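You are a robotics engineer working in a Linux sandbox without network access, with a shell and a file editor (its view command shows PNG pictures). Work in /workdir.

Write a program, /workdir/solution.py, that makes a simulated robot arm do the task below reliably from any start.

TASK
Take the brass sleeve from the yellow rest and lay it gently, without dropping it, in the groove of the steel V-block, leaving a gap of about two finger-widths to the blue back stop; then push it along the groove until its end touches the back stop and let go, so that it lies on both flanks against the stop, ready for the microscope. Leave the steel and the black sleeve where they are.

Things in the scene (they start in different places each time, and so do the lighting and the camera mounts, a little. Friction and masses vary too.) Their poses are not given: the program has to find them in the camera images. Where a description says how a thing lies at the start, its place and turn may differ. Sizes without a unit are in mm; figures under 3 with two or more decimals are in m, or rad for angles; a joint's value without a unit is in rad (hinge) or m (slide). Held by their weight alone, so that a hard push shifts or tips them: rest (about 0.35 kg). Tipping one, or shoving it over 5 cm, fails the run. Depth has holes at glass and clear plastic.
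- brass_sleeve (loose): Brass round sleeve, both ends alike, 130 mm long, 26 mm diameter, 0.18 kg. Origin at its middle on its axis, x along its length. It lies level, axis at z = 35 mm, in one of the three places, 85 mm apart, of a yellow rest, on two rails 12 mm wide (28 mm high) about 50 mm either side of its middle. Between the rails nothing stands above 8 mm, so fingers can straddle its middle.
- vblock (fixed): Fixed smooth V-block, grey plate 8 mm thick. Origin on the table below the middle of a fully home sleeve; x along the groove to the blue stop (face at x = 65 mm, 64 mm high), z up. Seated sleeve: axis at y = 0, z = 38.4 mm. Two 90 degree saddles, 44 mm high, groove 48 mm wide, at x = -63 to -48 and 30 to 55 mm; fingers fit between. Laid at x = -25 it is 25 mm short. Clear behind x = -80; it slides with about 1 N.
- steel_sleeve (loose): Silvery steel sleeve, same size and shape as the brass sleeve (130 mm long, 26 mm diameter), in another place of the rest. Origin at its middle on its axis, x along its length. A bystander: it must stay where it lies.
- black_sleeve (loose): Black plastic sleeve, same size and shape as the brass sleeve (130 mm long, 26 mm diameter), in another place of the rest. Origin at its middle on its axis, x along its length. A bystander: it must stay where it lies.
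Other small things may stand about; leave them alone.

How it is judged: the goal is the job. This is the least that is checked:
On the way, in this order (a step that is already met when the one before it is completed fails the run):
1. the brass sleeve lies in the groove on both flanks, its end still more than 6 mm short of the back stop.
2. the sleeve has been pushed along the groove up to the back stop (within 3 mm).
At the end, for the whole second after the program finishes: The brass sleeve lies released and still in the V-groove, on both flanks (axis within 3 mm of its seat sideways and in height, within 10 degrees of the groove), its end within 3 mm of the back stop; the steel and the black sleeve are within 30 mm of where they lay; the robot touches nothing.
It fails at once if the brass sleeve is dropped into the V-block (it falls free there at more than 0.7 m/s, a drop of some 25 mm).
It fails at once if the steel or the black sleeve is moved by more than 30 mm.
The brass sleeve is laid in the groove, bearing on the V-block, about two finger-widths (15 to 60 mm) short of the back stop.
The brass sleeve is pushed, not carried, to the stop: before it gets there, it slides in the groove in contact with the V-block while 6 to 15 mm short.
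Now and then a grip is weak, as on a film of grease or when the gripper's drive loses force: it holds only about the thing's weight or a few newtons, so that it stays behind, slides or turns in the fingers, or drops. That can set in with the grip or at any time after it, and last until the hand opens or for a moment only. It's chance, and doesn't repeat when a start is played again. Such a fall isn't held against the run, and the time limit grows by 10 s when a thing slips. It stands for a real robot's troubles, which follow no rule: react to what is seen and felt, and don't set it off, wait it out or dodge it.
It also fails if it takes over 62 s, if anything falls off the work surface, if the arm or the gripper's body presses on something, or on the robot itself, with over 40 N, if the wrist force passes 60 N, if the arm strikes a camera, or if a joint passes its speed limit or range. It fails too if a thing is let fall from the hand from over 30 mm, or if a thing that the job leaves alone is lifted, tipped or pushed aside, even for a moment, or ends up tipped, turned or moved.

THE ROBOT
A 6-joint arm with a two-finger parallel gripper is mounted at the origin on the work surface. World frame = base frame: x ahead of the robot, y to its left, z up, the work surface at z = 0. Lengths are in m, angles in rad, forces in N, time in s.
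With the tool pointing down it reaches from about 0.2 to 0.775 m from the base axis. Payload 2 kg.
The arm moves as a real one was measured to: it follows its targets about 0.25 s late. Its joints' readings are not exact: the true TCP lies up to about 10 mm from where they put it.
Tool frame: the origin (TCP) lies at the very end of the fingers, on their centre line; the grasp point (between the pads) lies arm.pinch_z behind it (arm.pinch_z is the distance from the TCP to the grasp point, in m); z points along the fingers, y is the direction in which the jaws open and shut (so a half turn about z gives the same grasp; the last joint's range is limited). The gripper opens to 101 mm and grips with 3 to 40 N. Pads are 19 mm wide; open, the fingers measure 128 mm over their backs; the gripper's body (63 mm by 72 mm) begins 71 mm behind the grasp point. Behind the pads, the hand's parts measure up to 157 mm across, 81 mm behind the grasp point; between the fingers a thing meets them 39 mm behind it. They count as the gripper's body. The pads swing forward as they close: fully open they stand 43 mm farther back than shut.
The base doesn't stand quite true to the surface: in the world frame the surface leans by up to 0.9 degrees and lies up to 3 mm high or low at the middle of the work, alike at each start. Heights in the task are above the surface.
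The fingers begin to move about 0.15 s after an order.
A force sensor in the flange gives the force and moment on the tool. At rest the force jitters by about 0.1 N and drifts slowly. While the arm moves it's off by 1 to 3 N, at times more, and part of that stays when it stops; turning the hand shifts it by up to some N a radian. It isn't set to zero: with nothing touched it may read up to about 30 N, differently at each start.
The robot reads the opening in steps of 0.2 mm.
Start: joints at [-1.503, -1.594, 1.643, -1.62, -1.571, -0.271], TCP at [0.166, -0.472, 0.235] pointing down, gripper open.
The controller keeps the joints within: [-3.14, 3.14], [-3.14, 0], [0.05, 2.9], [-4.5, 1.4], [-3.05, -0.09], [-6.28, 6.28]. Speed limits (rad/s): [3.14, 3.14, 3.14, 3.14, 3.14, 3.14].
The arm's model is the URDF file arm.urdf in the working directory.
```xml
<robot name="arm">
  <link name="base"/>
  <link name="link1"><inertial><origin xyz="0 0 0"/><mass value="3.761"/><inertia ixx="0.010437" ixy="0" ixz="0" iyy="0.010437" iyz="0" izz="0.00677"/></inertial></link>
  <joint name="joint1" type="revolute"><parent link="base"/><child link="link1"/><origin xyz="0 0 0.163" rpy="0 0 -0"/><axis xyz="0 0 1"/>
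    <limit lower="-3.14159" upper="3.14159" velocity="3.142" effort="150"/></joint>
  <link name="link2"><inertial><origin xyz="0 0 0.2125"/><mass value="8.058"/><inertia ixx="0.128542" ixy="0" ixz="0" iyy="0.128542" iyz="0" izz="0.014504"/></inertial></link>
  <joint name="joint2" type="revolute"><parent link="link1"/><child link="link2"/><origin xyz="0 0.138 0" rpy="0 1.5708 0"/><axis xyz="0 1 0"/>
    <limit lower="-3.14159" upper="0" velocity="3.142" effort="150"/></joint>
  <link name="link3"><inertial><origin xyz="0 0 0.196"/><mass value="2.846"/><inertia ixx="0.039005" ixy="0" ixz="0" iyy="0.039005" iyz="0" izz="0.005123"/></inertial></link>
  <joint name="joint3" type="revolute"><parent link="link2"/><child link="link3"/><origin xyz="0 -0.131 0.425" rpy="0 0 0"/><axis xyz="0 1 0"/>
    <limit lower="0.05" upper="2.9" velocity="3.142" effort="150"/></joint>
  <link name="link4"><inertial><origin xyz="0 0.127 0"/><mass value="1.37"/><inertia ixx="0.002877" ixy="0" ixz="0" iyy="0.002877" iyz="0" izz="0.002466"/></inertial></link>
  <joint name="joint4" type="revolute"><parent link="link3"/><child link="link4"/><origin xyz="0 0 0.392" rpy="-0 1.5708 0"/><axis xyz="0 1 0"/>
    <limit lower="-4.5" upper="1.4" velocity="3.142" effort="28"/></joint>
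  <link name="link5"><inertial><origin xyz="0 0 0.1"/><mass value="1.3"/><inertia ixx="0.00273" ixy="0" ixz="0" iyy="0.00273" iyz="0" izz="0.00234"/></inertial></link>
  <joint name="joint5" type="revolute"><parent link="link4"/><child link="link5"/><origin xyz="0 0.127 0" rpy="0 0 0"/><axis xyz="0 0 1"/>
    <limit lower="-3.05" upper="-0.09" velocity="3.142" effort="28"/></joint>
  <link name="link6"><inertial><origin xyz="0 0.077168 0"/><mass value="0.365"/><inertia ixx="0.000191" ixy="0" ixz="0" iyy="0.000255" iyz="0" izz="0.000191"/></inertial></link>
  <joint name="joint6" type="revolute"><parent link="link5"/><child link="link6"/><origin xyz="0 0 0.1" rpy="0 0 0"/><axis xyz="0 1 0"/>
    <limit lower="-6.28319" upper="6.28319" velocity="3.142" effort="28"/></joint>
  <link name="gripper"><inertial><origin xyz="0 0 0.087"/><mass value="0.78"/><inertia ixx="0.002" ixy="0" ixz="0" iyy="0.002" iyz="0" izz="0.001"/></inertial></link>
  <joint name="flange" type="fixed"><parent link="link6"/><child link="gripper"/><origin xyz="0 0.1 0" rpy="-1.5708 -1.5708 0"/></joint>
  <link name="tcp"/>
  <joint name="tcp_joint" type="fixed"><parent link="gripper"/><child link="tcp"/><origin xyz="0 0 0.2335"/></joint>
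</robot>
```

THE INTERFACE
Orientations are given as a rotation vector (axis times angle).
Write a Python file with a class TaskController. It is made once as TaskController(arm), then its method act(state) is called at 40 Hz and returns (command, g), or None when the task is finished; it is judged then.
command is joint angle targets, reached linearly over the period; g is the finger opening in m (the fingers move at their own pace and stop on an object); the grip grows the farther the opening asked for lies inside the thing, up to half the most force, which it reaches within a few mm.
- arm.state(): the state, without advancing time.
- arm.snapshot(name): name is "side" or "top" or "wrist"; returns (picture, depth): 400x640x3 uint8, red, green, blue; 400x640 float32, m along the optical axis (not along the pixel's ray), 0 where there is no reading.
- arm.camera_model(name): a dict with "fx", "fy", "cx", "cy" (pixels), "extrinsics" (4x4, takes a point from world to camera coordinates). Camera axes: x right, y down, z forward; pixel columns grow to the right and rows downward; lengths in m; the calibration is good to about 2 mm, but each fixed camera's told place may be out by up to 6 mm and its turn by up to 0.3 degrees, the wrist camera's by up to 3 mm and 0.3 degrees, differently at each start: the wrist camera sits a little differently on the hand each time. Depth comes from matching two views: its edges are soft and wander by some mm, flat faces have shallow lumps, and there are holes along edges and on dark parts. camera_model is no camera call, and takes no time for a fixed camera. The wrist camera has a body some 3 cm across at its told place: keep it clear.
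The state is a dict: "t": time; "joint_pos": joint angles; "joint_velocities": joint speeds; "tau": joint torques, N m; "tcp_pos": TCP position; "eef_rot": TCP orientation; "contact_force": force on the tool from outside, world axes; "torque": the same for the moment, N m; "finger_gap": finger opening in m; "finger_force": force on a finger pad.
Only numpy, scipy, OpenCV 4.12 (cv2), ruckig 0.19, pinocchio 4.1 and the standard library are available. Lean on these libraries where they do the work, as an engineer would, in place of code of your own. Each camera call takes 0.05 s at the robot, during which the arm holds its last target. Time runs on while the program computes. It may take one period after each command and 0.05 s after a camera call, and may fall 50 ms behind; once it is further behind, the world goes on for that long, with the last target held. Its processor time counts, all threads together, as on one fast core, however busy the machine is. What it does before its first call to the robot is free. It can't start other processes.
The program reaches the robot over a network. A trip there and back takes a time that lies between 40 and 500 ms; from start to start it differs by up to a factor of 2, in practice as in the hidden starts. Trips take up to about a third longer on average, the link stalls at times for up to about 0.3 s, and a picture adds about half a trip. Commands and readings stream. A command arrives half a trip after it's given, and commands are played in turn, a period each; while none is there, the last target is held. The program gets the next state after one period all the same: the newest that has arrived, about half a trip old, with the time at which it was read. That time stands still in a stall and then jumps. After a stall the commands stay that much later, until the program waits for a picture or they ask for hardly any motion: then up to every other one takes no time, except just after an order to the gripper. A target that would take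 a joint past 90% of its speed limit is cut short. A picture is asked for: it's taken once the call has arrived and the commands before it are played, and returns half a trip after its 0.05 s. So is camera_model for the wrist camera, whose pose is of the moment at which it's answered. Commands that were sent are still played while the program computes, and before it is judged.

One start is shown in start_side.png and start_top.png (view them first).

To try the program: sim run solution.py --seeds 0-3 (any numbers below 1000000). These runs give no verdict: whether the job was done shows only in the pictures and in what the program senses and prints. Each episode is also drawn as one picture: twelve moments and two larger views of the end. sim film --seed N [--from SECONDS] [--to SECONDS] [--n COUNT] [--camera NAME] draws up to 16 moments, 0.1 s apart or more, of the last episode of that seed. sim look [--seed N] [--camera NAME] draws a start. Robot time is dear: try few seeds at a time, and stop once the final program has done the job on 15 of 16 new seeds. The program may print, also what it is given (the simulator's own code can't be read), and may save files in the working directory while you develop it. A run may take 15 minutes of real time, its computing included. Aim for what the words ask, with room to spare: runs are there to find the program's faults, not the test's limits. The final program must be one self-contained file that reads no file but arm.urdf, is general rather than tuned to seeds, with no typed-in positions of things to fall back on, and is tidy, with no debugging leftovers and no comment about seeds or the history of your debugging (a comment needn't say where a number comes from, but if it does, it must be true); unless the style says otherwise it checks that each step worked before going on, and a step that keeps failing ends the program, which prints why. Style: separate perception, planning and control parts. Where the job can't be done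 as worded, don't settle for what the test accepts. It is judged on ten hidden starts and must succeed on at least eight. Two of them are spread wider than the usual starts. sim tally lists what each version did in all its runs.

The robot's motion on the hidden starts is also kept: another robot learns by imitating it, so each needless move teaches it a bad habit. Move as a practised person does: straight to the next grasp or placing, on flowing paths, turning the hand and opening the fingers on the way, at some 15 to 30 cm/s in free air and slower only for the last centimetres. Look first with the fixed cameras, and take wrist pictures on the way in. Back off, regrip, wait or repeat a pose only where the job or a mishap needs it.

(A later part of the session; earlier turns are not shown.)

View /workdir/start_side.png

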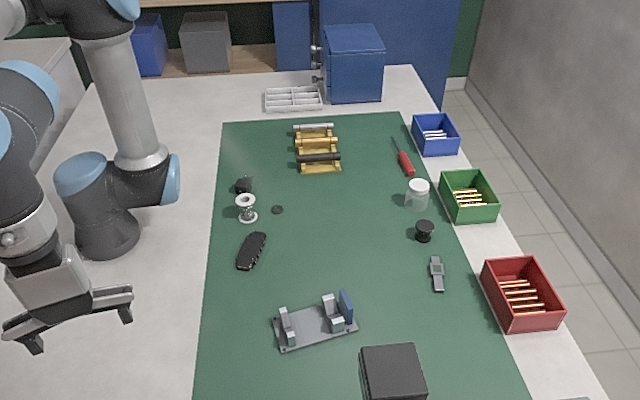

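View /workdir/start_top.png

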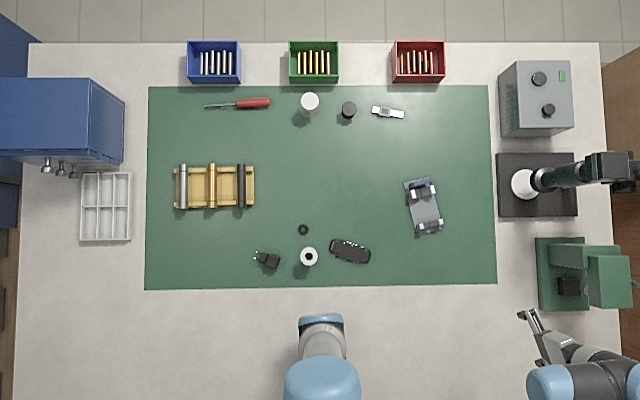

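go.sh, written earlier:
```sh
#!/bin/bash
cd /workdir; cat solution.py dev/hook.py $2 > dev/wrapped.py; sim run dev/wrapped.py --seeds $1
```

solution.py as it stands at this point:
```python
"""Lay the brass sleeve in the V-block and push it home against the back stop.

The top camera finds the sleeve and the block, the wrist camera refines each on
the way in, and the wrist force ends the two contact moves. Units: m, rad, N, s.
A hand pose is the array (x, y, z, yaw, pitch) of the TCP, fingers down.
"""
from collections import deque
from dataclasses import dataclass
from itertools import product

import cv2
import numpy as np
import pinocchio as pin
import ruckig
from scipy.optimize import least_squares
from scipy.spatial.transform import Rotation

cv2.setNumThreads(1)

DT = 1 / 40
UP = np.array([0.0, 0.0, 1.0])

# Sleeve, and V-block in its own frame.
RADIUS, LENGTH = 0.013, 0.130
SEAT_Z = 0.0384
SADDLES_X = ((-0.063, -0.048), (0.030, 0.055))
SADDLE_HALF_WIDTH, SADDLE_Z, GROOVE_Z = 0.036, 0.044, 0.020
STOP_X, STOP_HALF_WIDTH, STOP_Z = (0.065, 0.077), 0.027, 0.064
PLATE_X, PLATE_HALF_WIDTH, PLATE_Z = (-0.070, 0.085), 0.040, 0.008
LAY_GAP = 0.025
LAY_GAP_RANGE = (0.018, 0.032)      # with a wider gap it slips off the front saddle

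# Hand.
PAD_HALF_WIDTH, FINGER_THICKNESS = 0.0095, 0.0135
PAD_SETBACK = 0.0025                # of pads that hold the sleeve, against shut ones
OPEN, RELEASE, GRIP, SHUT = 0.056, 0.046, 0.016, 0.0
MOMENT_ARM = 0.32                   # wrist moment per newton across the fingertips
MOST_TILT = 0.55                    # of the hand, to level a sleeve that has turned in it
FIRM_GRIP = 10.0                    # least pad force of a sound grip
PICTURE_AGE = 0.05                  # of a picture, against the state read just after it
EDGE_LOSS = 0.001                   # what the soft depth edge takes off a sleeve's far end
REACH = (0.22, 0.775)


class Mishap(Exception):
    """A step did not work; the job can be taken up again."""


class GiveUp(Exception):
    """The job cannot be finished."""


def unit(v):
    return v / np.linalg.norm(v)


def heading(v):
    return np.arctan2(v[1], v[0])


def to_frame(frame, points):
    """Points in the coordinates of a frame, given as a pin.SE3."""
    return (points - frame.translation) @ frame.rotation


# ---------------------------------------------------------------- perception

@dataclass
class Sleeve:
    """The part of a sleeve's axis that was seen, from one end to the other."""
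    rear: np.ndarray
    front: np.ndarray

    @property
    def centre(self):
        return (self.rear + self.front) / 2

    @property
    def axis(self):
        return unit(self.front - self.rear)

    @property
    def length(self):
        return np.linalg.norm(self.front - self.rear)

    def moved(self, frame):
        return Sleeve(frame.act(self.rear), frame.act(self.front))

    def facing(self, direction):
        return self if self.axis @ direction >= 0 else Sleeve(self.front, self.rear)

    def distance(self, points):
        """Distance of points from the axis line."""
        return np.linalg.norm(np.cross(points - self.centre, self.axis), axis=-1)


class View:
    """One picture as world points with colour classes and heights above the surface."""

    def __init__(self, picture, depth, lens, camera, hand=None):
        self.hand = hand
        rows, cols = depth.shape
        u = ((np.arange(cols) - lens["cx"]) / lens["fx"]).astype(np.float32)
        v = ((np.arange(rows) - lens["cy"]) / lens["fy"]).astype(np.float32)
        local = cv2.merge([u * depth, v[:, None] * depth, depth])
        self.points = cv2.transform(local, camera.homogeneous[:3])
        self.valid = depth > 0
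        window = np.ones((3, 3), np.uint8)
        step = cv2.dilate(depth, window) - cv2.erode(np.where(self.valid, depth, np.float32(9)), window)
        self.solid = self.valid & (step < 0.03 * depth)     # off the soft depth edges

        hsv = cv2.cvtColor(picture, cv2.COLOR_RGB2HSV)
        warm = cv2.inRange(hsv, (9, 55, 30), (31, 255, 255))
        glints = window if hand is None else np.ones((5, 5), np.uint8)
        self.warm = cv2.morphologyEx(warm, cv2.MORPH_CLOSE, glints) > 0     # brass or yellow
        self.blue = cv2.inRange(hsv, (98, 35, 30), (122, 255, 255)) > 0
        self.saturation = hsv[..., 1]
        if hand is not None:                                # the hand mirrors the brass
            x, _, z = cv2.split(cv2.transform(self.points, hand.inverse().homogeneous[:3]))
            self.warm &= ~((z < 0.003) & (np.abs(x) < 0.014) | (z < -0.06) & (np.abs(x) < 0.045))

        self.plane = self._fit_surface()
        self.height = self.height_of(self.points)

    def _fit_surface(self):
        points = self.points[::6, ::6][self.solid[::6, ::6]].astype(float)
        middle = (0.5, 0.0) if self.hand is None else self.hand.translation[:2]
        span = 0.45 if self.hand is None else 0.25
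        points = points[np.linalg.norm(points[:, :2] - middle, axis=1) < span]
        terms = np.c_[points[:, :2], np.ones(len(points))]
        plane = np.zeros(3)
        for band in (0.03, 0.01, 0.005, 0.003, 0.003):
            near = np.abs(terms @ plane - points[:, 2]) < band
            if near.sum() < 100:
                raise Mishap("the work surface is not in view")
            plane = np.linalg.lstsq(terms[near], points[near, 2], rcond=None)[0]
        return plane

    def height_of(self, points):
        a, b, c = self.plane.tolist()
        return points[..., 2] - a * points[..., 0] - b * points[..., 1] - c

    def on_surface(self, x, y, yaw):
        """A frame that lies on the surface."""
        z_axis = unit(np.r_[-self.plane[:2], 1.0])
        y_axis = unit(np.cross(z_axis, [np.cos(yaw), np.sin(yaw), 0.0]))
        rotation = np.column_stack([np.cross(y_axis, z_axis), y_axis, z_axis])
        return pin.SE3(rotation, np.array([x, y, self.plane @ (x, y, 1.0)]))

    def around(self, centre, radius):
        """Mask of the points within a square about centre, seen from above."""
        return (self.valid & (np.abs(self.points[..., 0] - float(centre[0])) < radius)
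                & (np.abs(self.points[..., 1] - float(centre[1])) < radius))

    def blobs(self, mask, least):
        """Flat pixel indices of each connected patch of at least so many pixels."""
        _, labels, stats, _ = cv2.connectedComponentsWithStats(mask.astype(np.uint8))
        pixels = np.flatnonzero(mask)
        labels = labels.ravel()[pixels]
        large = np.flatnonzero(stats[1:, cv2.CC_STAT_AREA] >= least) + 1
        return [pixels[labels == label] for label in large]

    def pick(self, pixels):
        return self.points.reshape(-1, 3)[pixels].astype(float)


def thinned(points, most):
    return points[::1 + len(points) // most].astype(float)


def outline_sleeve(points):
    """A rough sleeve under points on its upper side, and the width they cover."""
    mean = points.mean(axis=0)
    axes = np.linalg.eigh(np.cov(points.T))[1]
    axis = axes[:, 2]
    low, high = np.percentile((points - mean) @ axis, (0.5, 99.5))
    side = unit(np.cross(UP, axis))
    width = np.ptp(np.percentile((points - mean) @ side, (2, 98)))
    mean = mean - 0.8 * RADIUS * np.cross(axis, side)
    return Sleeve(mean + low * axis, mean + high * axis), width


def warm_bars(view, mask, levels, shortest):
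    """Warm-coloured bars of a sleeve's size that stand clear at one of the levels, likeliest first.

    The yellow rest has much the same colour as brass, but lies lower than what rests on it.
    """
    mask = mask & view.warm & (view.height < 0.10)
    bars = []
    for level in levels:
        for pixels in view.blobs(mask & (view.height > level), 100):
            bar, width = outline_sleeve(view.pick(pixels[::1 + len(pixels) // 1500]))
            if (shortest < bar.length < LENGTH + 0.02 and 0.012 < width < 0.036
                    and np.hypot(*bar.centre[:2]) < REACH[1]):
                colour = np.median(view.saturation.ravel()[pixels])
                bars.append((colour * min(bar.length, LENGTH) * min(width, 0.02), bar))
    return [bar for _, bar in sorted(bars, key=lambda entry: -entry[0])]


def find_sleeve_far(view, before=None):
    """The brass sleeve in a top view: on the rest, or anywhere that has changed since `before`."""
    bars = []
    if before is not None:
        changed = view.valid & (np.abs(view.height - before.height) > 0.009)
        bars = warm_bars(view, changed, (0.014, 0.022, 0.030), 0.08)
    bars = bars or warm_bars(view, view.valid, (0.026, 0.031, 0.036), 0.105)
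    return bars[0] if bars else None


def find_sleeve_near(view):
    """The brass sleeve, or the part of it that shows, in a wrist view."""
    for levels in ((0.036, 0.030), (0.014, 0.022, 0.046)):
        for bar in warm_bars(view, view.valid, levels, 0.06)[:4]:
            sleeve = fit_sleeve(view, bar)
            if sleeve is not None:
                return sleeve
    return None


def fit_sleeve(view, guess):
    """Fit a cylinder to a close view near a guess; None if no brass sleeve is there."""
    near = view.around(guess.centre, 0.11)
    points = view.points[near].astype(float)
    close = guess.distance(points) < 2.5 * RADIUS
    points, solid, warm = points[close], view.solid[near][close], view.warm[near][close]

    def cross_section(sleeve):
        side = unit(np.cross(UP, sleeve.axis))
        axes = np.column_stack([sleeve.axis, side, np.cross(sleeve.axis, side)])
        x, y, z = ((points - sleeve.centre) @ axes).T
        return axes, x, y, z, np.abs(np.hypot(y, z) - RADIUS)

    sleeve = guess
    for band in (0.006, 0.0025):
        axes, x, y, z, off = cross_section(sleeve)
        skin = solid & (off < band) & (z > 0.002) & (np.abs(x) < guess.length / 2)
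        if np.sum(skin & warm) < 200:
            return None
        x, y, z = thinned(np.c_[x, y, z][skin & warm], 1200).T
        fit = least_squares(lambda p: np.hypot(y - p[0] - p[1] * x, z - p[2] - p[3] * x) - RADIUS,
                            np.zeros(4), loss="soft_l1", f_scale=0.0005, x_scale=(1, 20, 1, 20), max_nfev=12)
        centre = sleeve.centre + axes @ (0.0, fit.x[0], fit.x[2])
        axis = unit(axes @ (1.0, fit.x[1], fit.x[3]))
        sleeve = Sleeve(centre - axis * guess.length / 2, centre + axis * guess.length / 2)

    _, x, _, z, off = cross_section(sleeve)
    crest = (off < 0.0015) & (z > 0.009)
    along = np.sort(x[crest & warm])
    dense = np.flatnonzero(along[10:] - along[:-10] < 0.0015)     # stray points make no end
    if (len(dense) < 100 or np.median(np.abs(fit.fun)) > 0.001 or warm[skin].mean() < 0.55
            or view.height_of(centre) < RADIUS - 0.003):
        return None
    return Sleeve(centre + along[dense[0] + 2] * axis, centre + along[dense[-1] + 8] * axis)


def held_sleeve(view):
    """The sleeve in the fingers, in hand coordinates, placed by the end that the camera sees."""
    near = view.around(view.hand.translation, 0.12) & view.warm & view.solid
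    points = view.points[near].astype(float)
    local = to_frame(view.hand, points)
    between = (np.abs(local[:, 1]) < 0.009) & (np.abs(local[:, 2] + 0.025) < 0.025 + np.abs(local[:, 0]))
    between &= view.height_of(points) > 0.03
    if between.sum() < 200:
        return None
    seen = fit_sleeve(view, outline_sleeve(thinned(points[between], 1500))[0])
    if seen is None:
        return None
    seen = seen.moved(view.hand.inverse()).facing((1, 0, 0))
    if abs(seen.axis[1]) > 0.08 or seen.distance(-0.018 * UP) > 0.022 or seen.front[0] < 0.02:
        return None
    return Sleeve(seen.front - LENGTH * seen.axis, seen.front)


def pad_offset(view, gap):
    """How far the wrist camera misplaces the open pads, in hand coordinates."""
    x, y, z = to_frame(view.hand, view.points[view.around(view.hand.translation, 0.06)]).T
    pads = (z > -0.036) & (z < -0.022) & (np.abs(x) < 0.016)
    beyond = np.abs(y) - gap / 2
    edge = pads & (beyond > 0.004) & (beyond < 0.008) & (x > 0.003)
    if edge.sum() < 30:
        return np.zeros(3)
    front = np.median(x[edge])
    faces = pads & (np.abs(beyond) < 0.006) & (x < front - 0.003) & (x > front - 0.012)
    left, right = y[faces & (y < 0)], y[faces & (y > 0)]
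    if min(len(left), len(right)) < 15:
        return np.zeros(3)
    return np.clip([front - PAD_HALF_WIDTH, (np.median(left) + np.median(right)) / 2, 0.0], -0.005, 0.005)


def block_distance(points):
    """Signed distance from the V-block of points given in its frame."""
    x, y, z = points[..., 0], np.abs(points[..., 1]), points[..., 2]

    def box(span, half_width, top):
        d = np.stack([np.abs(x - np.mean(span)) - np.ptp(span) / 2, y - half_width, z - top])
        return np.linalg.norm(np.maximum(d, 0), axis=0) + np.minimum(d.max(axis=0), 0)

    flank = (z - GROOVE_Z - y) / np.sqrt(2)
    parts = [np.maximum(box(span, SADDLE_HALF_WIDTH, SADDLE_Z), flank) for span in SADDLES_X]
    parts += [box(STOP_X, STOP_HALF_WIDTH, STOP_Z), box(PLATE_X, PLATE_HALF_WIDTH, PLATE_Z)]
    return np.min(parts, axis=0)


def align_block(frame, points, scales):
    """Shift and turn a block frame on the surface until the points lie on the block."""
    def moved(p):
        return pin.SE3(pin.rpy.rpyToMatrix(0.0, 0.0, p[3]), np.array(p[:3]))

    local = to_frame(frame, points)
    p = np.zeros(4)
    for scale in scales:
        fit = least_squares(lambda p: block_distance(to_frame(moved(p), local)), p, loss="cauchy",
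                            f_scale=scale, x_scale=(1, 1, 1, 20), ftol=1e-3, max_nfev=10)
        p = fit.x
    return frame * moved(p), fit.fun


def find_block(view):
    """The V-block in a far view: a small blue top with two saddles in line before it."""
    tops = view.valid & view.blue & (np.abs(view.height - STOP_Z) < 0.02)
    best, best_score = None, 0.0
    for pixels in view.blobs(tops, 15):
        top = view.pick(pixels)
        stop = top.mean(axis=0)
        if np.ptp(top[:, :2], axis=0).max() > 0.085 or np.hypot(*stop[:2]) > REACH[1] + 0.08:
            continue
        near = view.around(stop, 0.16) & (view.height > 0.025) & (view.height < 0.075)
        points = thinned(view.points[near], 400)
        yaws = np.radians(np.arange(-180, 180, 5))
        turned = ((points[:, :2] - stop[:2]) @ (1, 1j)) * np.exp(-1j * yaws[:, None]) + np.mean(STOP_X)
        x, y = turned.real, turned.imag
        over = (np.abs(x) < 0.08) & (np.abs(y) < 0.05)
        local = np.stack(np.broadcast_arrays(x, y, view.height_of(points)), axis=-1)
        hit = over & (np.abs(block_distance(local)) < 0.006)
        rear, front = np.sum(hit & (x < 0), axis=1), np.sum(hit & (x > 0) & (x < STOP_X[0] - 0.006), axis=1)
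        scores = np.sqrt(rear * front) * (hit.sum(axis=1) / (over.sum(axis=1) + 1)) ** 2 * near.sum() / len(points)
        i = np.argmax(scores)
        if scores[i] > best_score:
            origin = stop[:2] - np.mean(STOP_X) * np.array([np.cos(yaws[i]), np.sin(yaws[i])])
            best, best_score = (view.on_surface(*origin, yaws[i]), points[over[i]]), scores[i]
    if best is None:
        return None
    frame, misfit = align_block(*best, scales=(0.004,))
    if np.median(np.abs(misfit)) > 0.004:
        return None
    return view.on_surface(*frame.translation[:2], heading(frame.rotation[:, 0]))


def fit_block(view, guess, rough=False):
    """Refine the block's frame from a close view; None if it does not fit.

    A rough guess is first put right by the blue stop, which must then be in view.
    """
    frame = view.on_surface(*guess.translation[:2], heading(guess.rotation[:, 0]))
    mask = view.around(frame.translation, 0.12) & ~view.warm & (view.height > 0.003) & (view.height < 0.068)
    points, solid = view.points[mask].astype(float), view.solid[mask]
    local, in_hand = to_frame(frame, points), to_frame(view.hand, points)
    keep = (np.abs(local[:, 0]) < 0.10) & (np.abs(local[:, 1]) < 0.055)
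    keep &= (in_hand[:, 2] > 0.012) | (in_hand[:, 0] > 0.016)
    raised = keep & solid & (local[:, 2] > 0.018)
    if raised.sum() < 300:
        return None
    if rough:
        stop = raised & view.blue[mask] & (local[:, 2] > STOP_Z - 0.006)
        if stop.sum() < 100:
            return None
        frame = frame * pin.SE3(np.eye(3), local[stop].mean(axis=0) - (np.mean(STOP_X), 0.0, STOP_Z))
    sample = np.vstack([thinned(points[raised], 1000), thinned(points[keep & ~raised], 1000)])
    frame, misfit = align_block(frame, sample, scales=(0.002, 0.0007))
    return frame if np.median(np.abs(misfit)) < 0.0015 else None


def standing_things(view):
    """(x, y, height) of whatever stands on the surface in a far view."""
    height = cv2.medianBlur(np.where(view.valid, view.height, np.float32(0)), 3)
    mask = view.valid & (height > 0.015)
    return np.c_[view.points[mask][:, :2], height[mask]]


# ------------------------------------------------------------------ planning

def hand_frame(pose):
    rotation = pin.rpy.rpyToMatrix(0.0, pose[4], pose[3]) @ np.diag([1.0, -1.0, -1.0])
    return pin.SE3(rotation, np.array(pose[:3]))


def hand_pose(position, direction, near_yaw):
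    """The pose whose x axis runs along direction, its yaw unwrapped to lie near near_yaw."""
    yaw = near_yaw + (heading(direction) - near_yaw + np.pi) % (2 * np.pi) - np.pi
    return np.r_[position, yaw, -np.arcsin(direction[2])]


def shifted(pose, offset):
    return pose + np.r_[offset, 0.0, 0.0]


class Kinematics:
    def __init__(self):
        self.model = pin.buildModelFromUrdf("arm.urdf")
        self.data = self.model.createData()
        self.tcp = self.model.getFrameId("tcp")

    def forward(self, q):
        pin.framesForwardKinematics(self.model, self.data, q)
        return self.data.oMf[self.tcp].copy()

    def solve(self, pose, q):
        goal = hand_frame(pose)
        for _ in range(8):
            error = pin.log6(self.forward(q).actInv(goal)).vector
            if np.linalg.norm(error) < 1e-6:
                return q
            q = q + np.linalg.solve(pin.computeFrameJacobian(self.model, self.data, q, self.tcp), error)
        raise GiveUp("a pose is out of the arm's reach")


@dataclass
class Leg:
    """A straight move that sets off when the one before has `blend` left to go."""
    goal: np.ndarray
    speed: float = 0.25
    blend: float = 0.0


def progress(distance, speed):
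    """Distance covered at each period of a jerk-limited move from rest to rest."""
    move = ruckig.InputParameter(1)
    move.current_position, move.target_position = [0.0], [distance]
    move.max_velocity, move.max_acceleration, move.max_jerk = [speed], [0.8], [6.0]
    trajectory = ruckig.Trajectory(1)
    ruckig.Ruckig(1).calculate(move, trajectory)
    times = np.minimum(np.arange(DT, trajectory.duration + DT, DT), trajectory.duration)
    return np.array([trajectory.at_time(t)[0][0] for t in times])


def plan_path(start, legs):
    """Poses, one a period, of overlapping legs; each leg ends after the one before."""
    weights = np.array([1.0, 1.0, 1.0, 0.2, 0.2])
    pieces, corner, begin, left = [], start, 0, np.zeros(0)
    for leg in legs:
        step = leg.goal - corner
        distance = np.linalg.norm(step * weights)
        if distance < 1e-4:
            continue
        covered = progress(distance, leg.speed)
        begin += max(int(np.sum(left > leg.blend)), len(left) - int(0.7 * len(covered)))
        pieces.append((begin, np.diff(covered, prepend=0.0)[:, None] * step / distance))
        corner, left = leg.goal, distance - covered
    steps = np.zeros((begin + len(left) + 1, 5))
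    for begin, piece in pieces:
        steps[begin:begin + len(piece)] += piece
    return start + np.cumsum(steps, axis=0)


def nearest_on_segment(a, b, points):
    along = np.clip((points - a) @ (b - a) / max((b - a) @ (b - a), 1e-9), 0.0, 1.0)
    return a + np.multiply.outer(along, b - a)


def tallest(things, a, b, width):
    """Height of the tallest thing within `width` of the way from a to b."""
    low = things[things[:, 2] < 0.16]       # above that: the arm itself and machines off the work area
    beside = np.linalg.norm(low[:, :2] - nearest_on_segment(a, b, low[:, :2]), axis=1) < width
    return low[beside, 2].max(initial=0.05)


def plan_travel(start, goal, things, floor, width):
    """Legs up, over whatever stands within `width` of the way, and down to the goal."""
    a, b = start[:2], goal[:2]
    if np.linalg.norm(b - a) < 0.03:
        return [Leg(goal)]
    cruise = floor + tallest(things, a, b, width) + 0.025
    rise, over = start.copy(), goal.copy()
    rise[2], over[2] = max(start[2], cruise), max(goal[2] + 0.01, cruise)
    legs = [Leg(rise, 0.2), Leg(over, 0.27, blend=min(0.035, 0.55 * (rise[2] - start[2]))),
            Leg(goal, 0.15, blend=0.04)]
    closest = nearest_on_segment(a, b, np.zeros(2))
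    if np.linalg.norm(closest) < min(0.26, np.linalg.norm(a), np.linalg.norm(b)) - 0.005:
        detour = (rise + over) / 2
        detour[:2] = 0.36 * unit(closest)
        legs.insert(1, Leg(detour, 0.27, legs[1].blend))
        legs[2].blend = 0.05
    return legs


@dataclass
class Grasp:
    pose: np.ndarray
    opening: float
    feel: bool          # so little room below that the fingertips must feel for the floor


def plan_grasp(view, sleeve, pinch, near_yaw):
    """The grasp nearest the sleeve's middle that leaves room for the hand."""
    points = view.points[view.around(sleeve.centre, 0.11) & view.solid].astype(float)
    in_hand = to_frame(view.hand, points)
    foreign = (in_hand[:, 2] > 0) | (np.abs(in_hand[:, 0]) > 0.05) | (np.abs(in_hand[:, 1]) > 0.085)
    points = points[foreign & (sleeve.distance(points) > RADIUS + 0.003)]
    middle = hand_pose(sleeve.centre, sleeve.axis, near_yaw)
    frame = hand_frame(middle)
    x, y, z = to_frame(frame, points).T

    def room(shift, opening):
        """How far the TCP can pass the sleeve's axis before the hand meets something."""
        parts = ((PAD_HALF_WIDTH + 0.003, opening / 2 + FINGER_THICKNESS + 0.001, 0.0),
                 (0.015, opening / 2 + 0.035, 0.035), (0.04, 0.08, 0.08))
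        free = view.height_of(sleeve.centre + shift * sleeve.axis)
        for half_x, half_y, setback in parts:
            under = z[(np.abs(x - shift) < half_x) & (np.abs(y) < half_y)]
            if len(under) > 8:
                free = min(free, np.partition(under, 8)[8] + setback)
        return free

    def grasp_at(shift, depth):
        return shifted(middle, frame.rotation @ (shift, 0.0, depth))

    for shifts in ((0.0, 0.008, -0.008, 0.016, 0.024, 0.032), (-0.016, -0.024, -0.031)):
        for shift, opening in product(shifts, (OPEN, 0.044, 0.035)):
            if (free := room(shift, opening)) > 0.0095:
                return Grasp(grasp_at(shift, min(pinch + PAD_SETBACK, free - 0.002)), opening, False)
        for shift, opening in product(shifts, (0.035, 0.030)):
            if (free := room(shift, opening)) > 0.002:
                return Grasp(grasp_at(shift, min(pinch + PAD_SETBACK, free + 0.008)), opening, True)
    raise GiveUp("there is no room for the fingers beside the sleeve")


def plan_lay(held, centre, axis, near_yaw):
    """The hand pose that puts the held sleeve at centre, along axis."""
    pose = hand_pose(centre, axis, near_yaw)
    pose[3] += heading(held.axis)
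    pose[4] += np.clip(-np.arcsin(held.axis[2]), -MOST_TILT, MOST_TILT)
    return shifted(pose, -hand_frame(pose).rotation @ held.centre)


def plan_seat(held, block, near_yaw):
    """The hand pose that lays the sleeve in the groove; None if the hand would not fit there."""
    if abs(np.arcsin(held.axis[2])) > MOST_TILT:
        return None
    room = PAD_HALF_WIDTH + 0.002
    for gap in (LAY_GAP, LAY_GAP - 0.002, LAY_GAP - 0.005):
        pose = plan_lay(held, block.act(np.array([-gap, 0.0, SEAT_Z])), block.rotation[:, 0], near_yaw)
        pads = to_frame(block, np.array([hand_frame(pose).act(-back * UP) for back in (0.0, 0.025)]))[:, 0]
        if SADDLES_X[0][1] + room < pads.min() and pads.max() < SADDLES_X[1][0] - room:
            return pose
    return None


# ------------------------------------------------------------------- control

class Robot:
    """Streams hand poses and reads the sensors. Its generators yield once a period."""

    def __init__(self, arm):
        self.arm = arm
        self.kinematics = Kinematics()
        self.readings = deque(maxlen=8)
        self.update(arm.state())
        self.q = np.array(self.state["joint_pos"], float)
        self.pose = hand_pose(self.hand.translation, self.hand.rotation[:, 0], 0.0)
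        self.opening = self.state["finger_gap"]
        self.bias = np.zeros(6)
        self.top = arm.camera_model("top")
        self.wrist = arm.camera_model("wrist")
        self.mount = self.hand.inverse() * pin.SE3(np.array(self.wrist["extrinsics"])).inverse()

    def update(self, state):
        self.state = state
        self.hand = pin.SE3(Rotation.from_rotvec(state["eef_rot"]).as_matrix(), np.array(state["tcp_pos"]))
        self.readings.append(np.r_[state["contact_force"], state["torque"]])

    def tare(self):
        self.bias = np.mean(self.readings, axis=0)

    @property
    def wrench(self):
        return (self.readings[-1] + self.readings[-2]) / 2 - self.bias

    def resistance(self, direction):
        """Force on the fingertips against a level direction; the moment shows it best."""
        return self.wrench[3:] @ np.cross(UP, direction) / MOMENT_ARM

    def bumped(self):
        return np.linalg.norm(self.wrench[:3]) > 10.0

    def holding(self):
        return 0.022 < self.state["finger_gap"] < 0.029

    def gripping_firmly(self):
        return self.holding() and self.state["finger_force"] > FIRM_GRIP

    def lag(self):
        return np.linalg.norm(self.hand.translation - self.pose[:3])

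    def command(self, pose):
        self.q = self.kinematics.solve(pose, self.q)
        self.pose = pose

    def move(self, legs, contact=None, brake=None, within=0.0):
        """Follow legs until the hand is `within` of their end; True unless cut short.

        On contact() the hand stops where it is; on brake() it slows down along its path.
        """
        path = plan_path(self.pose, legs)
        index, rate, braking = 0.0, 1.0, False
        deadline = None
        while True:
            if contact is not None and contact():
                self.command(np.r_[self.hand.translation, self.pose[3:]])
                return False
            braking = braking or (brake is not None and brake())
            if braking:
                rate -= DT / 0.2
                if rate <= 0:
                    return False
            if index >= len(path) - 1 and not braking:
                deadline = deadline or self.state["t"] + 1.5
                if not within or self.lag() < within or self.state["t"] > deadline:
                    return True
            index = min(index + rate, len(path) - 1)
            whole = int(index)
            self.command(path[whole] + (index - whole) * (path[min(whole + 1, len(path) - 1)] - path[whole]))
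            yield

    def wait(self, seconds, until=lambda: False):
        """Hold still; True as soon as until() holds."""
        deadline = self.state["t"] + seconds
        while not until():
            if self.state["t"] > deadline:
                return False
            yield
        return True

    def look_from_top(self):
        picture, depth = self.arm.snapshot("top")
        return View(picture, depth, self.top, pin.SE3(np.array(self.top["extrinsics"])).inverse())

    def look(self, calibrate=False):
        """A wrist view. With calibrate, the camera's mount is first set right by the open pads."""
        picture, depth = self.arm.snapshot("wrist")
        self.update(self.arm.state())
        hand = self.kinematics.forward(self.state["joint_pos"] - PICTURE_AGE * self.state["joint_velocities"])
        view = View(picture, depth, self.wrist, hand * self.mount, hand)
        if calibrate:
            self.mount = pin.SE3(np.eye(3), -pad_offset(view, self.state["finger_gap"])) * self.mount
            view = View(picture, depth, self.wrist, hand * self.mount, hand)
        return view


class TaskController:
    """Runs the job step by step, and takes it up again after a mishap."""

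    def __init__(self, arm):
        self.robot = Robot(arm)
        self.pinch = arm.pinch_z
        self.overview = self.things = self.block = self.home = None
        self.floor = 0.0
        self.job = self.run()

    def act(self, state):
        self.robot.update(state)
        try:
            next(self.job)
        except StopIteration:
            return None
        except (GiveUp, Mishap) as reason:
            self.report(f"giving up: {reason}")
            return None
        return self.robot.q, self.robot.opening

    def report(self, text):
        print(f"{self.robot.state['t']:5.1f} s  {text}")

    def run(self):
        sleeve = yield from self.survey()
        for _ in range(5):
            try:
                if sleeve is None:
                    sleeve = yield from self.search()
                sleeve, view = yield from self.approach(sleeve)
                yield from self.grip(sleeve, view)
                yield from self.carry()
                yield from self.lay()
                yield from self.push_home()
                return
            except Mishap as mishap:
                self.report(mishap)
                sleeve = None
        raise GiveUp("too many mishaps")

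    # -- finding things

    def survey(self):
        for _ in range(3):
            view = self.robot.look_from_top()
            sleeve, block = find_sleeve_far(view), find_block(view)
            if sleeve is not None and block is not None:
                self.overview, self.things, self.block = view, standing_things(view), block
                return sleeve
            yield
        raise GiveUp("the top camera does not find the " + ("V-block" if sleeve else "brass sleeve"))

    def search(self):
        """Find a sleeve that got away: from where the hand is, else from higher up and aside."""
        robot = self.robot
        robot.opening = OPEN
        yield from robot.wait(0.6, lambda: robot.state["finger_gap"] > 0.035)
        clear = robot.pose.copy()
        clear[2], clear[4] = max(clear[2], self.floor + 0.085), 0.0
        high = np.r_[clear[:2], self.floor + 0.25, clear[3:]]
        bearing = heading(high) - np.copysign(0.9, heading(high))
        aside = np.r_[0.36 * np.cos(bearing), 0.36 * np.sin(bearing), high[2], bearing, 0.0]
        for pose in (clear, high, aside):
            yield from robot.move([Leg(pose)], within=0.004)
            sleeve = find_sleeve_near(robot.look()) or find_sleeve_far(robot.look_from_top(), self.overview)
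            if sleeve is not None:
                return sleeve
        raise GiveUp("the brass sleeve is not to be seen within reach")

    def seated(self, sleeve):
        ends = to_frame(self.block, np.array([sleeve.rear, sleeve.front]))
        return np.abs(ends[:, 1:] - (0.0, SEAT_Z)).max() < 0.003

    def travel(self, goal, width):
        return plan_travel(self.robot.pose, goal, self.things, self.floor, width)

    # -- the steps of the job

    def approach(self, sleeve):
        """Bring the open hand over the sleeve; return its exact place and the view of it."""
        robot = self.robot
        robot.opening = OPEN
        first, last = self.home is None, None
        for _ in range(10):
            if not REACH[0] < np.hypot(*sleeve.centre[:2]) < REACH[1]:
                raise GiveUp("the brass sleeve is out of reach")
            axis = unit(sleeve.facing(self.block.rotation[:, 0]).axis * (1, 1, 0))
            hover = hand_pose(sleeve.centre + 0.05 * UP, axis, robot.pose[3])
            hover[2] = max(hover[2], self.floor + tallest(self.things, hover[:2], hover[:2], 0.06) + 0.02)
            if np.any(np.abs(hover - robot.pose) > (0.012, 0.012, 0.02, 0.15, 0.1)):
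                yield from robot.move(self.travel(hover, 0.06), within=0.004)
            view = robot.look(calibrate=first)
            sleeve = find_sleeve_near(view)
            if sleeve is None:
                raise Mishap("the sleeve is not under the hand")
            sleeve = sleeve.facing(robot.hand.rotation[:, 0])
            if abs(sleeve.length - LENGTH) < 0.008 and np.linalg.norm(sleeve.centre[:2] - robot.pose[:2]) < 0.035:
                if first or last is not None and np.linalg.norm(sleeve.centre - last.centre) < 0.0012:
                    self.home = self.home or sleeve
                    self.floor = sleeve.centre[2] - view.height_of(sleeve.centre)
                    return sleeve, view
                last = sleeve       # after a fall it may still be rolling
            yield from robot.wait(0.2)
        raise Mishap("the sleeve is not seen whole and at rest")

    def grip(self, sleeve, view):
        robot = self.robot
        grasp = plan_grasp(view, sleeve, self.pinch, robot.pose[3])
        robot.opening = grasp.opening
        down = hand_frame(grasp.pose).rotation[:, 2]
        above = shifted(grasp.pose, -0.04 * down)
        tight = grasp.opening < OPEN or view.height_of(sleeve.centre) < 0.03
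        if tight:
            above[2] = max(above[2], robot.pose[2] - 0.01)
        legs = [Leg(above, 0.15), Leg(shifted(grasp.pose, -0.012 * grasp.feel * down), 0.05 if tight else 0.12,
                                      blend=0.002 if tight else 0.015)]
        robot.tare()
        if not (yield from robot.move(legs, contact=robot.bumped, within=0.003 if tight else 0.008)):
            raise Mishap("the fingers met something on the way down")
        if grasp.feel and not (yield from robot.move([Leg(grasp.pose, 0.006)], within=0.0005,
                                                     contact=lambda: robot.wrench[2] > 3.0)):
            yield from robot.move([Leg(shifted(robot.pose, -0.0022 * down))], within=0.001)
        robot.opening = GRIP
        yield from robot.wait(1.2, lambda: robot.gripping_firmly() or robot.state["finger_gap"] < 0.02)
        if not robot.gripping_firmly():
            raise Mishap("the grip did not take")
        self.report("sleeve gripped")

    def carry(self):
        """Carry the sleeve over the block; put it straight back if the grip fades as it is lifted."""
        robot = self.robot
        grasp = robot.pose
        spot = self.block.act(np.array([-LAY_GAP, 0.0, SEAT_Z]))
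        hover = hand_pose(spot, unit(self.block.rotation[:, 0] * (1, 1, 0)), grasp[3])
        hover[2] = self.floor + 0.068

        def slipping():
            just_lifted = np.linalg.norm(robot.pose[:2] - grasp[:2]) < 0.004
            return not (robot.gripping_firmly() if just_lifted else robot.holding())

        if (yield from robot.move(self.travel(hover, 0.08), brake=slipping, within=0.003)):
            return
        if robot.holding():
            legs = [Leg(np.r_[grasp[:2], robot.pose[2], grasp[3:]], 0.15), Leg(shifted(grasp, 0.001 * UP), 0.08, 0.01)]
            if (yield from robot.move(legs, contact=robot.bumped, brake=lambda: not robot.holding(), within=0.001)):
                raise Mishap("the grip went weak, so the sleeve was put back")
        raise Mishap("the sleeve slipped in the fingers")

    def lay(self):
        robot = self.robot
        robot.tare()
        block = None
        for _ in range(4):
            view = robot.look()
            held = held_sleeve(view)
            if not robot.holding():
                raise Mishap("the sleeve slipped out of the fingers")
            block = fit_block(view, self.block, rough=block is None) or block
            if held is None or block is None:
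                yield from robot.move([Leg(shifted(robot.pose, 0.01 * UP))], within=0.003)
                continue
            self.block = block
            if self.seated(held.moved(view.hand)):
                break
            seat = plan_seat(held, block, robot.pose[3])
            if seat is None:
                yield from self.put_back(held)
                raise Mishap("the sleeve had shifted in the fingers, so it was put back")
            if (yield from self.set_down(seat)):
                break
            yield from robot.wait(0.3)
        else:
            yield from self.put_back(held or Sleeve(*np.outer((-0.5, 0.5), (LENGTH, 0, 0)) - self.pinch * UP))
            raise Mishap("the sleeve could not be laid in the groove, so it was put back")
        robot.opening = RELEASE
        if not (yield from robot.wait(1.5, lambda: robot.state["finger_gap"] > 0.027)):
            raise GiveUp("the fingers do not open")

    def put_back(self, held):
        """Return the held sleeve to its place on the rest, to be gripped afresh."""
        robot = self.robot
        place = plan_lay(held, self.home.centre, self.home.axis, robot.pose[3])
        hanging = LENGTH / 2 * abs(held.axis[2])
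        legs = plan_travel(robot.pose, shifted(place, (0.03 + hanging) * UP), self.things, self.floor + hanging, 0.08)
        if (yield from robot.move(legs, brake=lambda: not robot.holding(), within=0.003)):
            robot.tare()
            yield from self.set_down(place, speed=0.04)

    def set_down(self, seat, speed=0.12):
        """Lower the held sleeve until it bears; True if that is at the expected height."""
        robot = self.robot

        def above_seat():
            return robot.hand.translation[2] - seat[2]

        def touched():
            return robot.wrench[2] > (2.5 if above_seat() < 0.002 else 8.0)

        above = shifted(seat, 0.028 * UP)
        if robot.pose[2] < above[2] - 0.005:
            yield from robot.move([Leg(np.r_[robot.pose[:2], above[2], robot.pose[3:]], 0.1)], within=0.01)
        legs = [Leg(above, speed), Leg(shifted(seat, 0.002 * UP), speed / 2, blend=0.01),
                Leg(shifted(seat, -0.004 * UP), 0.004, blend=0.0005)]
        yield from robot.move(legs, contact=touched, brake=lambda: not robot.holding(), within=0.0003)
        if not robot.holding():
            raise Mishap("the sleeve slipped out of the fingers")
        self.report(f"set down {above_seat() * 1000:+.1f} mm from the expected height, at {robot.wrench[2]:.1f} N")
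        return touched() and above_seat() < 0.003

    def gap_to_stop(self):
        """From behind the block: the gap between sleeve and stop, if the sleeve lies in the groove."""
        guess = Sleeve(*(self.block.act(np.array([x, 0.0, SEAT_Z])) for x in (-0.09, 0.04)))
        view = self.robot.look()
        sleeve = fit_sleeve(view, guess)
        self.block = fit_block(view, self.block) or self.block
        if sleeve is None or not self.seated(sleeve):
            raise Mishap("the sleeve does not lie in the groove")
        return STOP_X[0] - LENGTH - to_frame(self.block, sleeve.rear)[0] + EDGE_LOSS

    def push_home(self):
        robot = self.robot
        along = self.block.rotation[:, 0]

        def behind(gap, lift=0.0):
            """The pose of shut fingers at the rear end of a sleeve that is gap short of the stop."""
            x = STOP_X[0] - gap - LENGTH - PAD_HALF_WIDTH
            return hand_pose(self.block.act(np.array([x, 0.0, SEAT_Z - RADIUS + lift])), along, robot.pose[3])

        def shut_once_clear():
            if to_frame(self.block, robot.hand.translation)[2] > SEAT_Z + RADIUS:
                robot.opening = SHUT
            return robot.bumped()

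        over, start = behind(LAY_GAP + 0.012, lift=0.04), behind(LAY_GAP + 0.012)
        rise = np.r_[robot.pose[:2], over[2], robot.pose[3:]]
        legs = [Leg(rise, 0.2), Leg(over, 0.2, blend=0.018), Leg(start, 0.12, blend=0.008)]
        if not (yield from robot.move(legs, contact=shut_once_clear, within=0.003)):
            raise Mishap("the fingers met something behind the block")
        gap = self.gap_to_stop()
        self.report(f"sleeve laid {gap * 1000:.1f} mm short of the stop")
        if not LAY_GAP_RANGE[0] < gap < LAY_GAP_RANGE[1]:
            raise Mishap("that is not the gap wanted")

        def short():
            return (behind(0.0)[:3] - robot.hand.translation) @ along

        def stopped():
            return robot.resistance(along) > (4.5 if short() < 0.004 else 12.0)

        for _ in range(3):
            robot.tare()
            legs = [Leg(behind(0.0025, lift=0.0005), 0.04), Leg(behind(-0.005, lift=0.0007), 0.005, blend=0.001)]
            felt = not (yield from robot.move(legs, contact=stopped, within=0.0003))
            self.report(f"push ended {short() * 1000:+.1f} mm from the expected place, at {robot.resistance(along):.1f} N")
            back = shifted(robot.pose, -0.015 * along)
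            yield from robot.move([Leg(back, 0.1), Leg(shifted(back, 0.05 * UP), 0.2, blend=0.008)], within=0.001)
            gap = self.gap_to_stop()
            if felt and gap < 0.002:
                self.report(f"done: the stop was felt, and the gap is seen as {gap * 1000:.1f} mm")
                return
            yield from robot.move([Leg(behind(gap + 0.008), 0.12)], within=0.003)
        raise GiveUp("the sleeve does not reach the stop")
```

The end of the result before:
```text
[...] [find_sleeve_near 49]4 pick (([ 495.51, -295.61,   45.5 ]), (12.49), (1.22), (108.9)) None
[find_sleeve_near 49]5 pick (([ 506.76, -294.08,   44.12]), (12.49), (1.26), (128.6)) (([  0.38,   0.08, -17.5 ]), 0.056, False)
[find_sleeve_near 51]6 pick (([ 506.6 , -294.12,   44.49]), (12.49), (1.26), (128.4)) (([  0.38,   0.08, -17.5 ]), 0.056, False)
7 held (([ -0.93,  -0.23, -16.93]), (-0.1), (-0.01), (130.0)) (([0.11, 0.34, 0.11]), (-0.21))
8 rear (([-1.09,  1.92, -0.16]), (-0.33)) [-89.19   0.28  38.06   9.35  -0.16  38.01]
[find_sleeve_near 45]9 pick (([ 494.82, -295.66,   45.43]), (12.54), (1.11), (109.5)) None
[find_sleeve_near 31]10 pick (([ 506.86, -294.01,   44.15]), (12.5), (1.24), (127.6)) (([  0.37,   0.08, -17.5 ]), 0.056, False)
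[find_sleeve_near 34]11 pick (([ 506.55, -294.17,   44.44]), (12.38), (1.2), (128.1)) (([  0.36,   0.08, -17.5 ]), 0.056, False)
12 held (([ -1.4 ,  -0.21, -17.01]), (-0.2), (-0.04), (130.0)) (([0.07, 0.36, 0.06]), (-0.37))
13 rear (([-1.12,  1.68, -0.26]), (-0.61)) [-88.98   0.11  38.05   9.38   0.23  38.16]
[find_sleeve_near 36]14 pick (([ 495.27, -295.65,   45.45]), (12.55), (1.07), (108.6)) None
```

```bash
cd /workdir; python3 - <<'E'
s=open('solution.py').read()
def rep(a,b):
    global s
    assert s.count(a)==1,a
    s=s.replace(a,b)
rep("(0.026, 0.031, 0.036), 0.105","(0.030, 0.035), 0.105")
rep("room(shift, opening)) > 0.0095:","room(shift, opening)) > 0.016:")
rep('''        for shift, opening in product(shifts, (0.035, 0.030)):
            if (free := room(shift, opening)) > 0.002:
                return Grasp(grasp_at(shift, min(pinch + PAD_SETBACK, free + 0.008)), opening, True)
''','''        for least, shift, opening in product((0.008, 0.0015), shifts, (0.035, 0.030)):
            if (free := room(shift, opening)) > least:
                return Grasp(grasp_at(shift, free + 0.009), opening, True)
''')
rep('''        if grasp.feel and not (yield from robot.move([Leg(grasp.pose, 0.006)], within=0.0005,
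                                                     contact=lambda: robot.wrench[2] > 3.0)):
            yield from robot.move([Leg(shifted(robot.pose, -0.0022 * down))], within=0.001)
''','''        if grasp.feel:      # touch the floor, then leave room for the pads to swing forward
            yield from robot.move([Leg(grasp.pose, 0.006)], contact=lambda: robot.wrench[2] > 2.5, within=0.0005)
            yield from robot.move([Leg(shifted(robot.pose, -0.0024 * down))], within=0.001)
''')
rep("-0.012 * grasp.feel","-0.009 * grasp.feel")
open('solution.py','w').write(s)
E
mv data/r*.pkl data/old; dev/go.sh 12-14 dev/i.py
```

```text
seed 12: ran (23.95 s)
  peaks (forces smoothed over 0.04 s; joint_speed as a share of its limit): {'wrist_N': 13.22, 'joint_speed': 0.23}
  printed:
    data/r7014145405.pkl
      5.8 s  sleeve gripped
    INJECT 7.125 [0.53855303 0.13003482 0.0877812 ]
      7.5 s  the sleeve slipped in the fingers
     14.3 s  sleeve gripped
     17.4 s  set down -0.0 mm from the expected height, at 3.6 N
     19.4 s  sleeve laid 24.8 mm short of the stop
     21.3 s  push ended -0.3 mm from the expected place, at 4.8 N
     22.6 s  done: the stop was felt, and the gap is seen as -0.1 mm
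seed 13: ran (27.9 s, 0.05 s of it while the program computed)
  peaks (forces smoothed over 0.04 s; joint_speed as a share of its limit): {'wrist_N': 15.04, 'joint_speed': 0.25}
  printed:
    data/r7014339961.pkl
      5.9 s  sleeve gripped
    INJECT 7.4417 [0.56341156 0.03963134 0.08517541]
      8.1 s  the sleeve slipped in the fingers
     17.2 s  sleeve gripped
     20.8 s  set down +0.1 mm from the expected height, at 3.3 N
     23.0 s  sleeve laid 24.8 mm short of the stop
     24.9 s  push ended +0.1 mm from the expected place, at 4.6 N
     26.5 s  done: the stop was felt, and the gap is seen as 0.4 mm
seed 14: ran (24.71 s, 0.05 s of it while the program computed)
  peaks (forces smoothed over 0.04 s; joint_speed as a share of its limit): {'wrist_N': 8.36, 'joint_speed': 0.22}
  printed:
    data/r7014179780.pkl
      6.5 s  sleeve gripped
    INJECT 8.025 [0.58357035 0.14615085 0.0948248 ]
      8.7 s  the sleeve slipped in the fingers
     14.7 s  sleeve gripped
     17.9 s  set down -0.0 mm from the expected height, at 3.3 N
     20.0 s  sleeve laid 24.6 mm short of the stop
     21.9 s  push ended -0.8 mm from the expected place, at 4.6 N
     23.3 s  done: the stop was felt, and the gap is seen as 0.3 mm
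seed 12 drawn, picture: /workdir/pics/film_31_12.png
seed 13 drawn, picture: /workdir/pics/film_31_13.png
seed 14 drawn, picture: /workdir/pics/film_31_14.png
3 run
```

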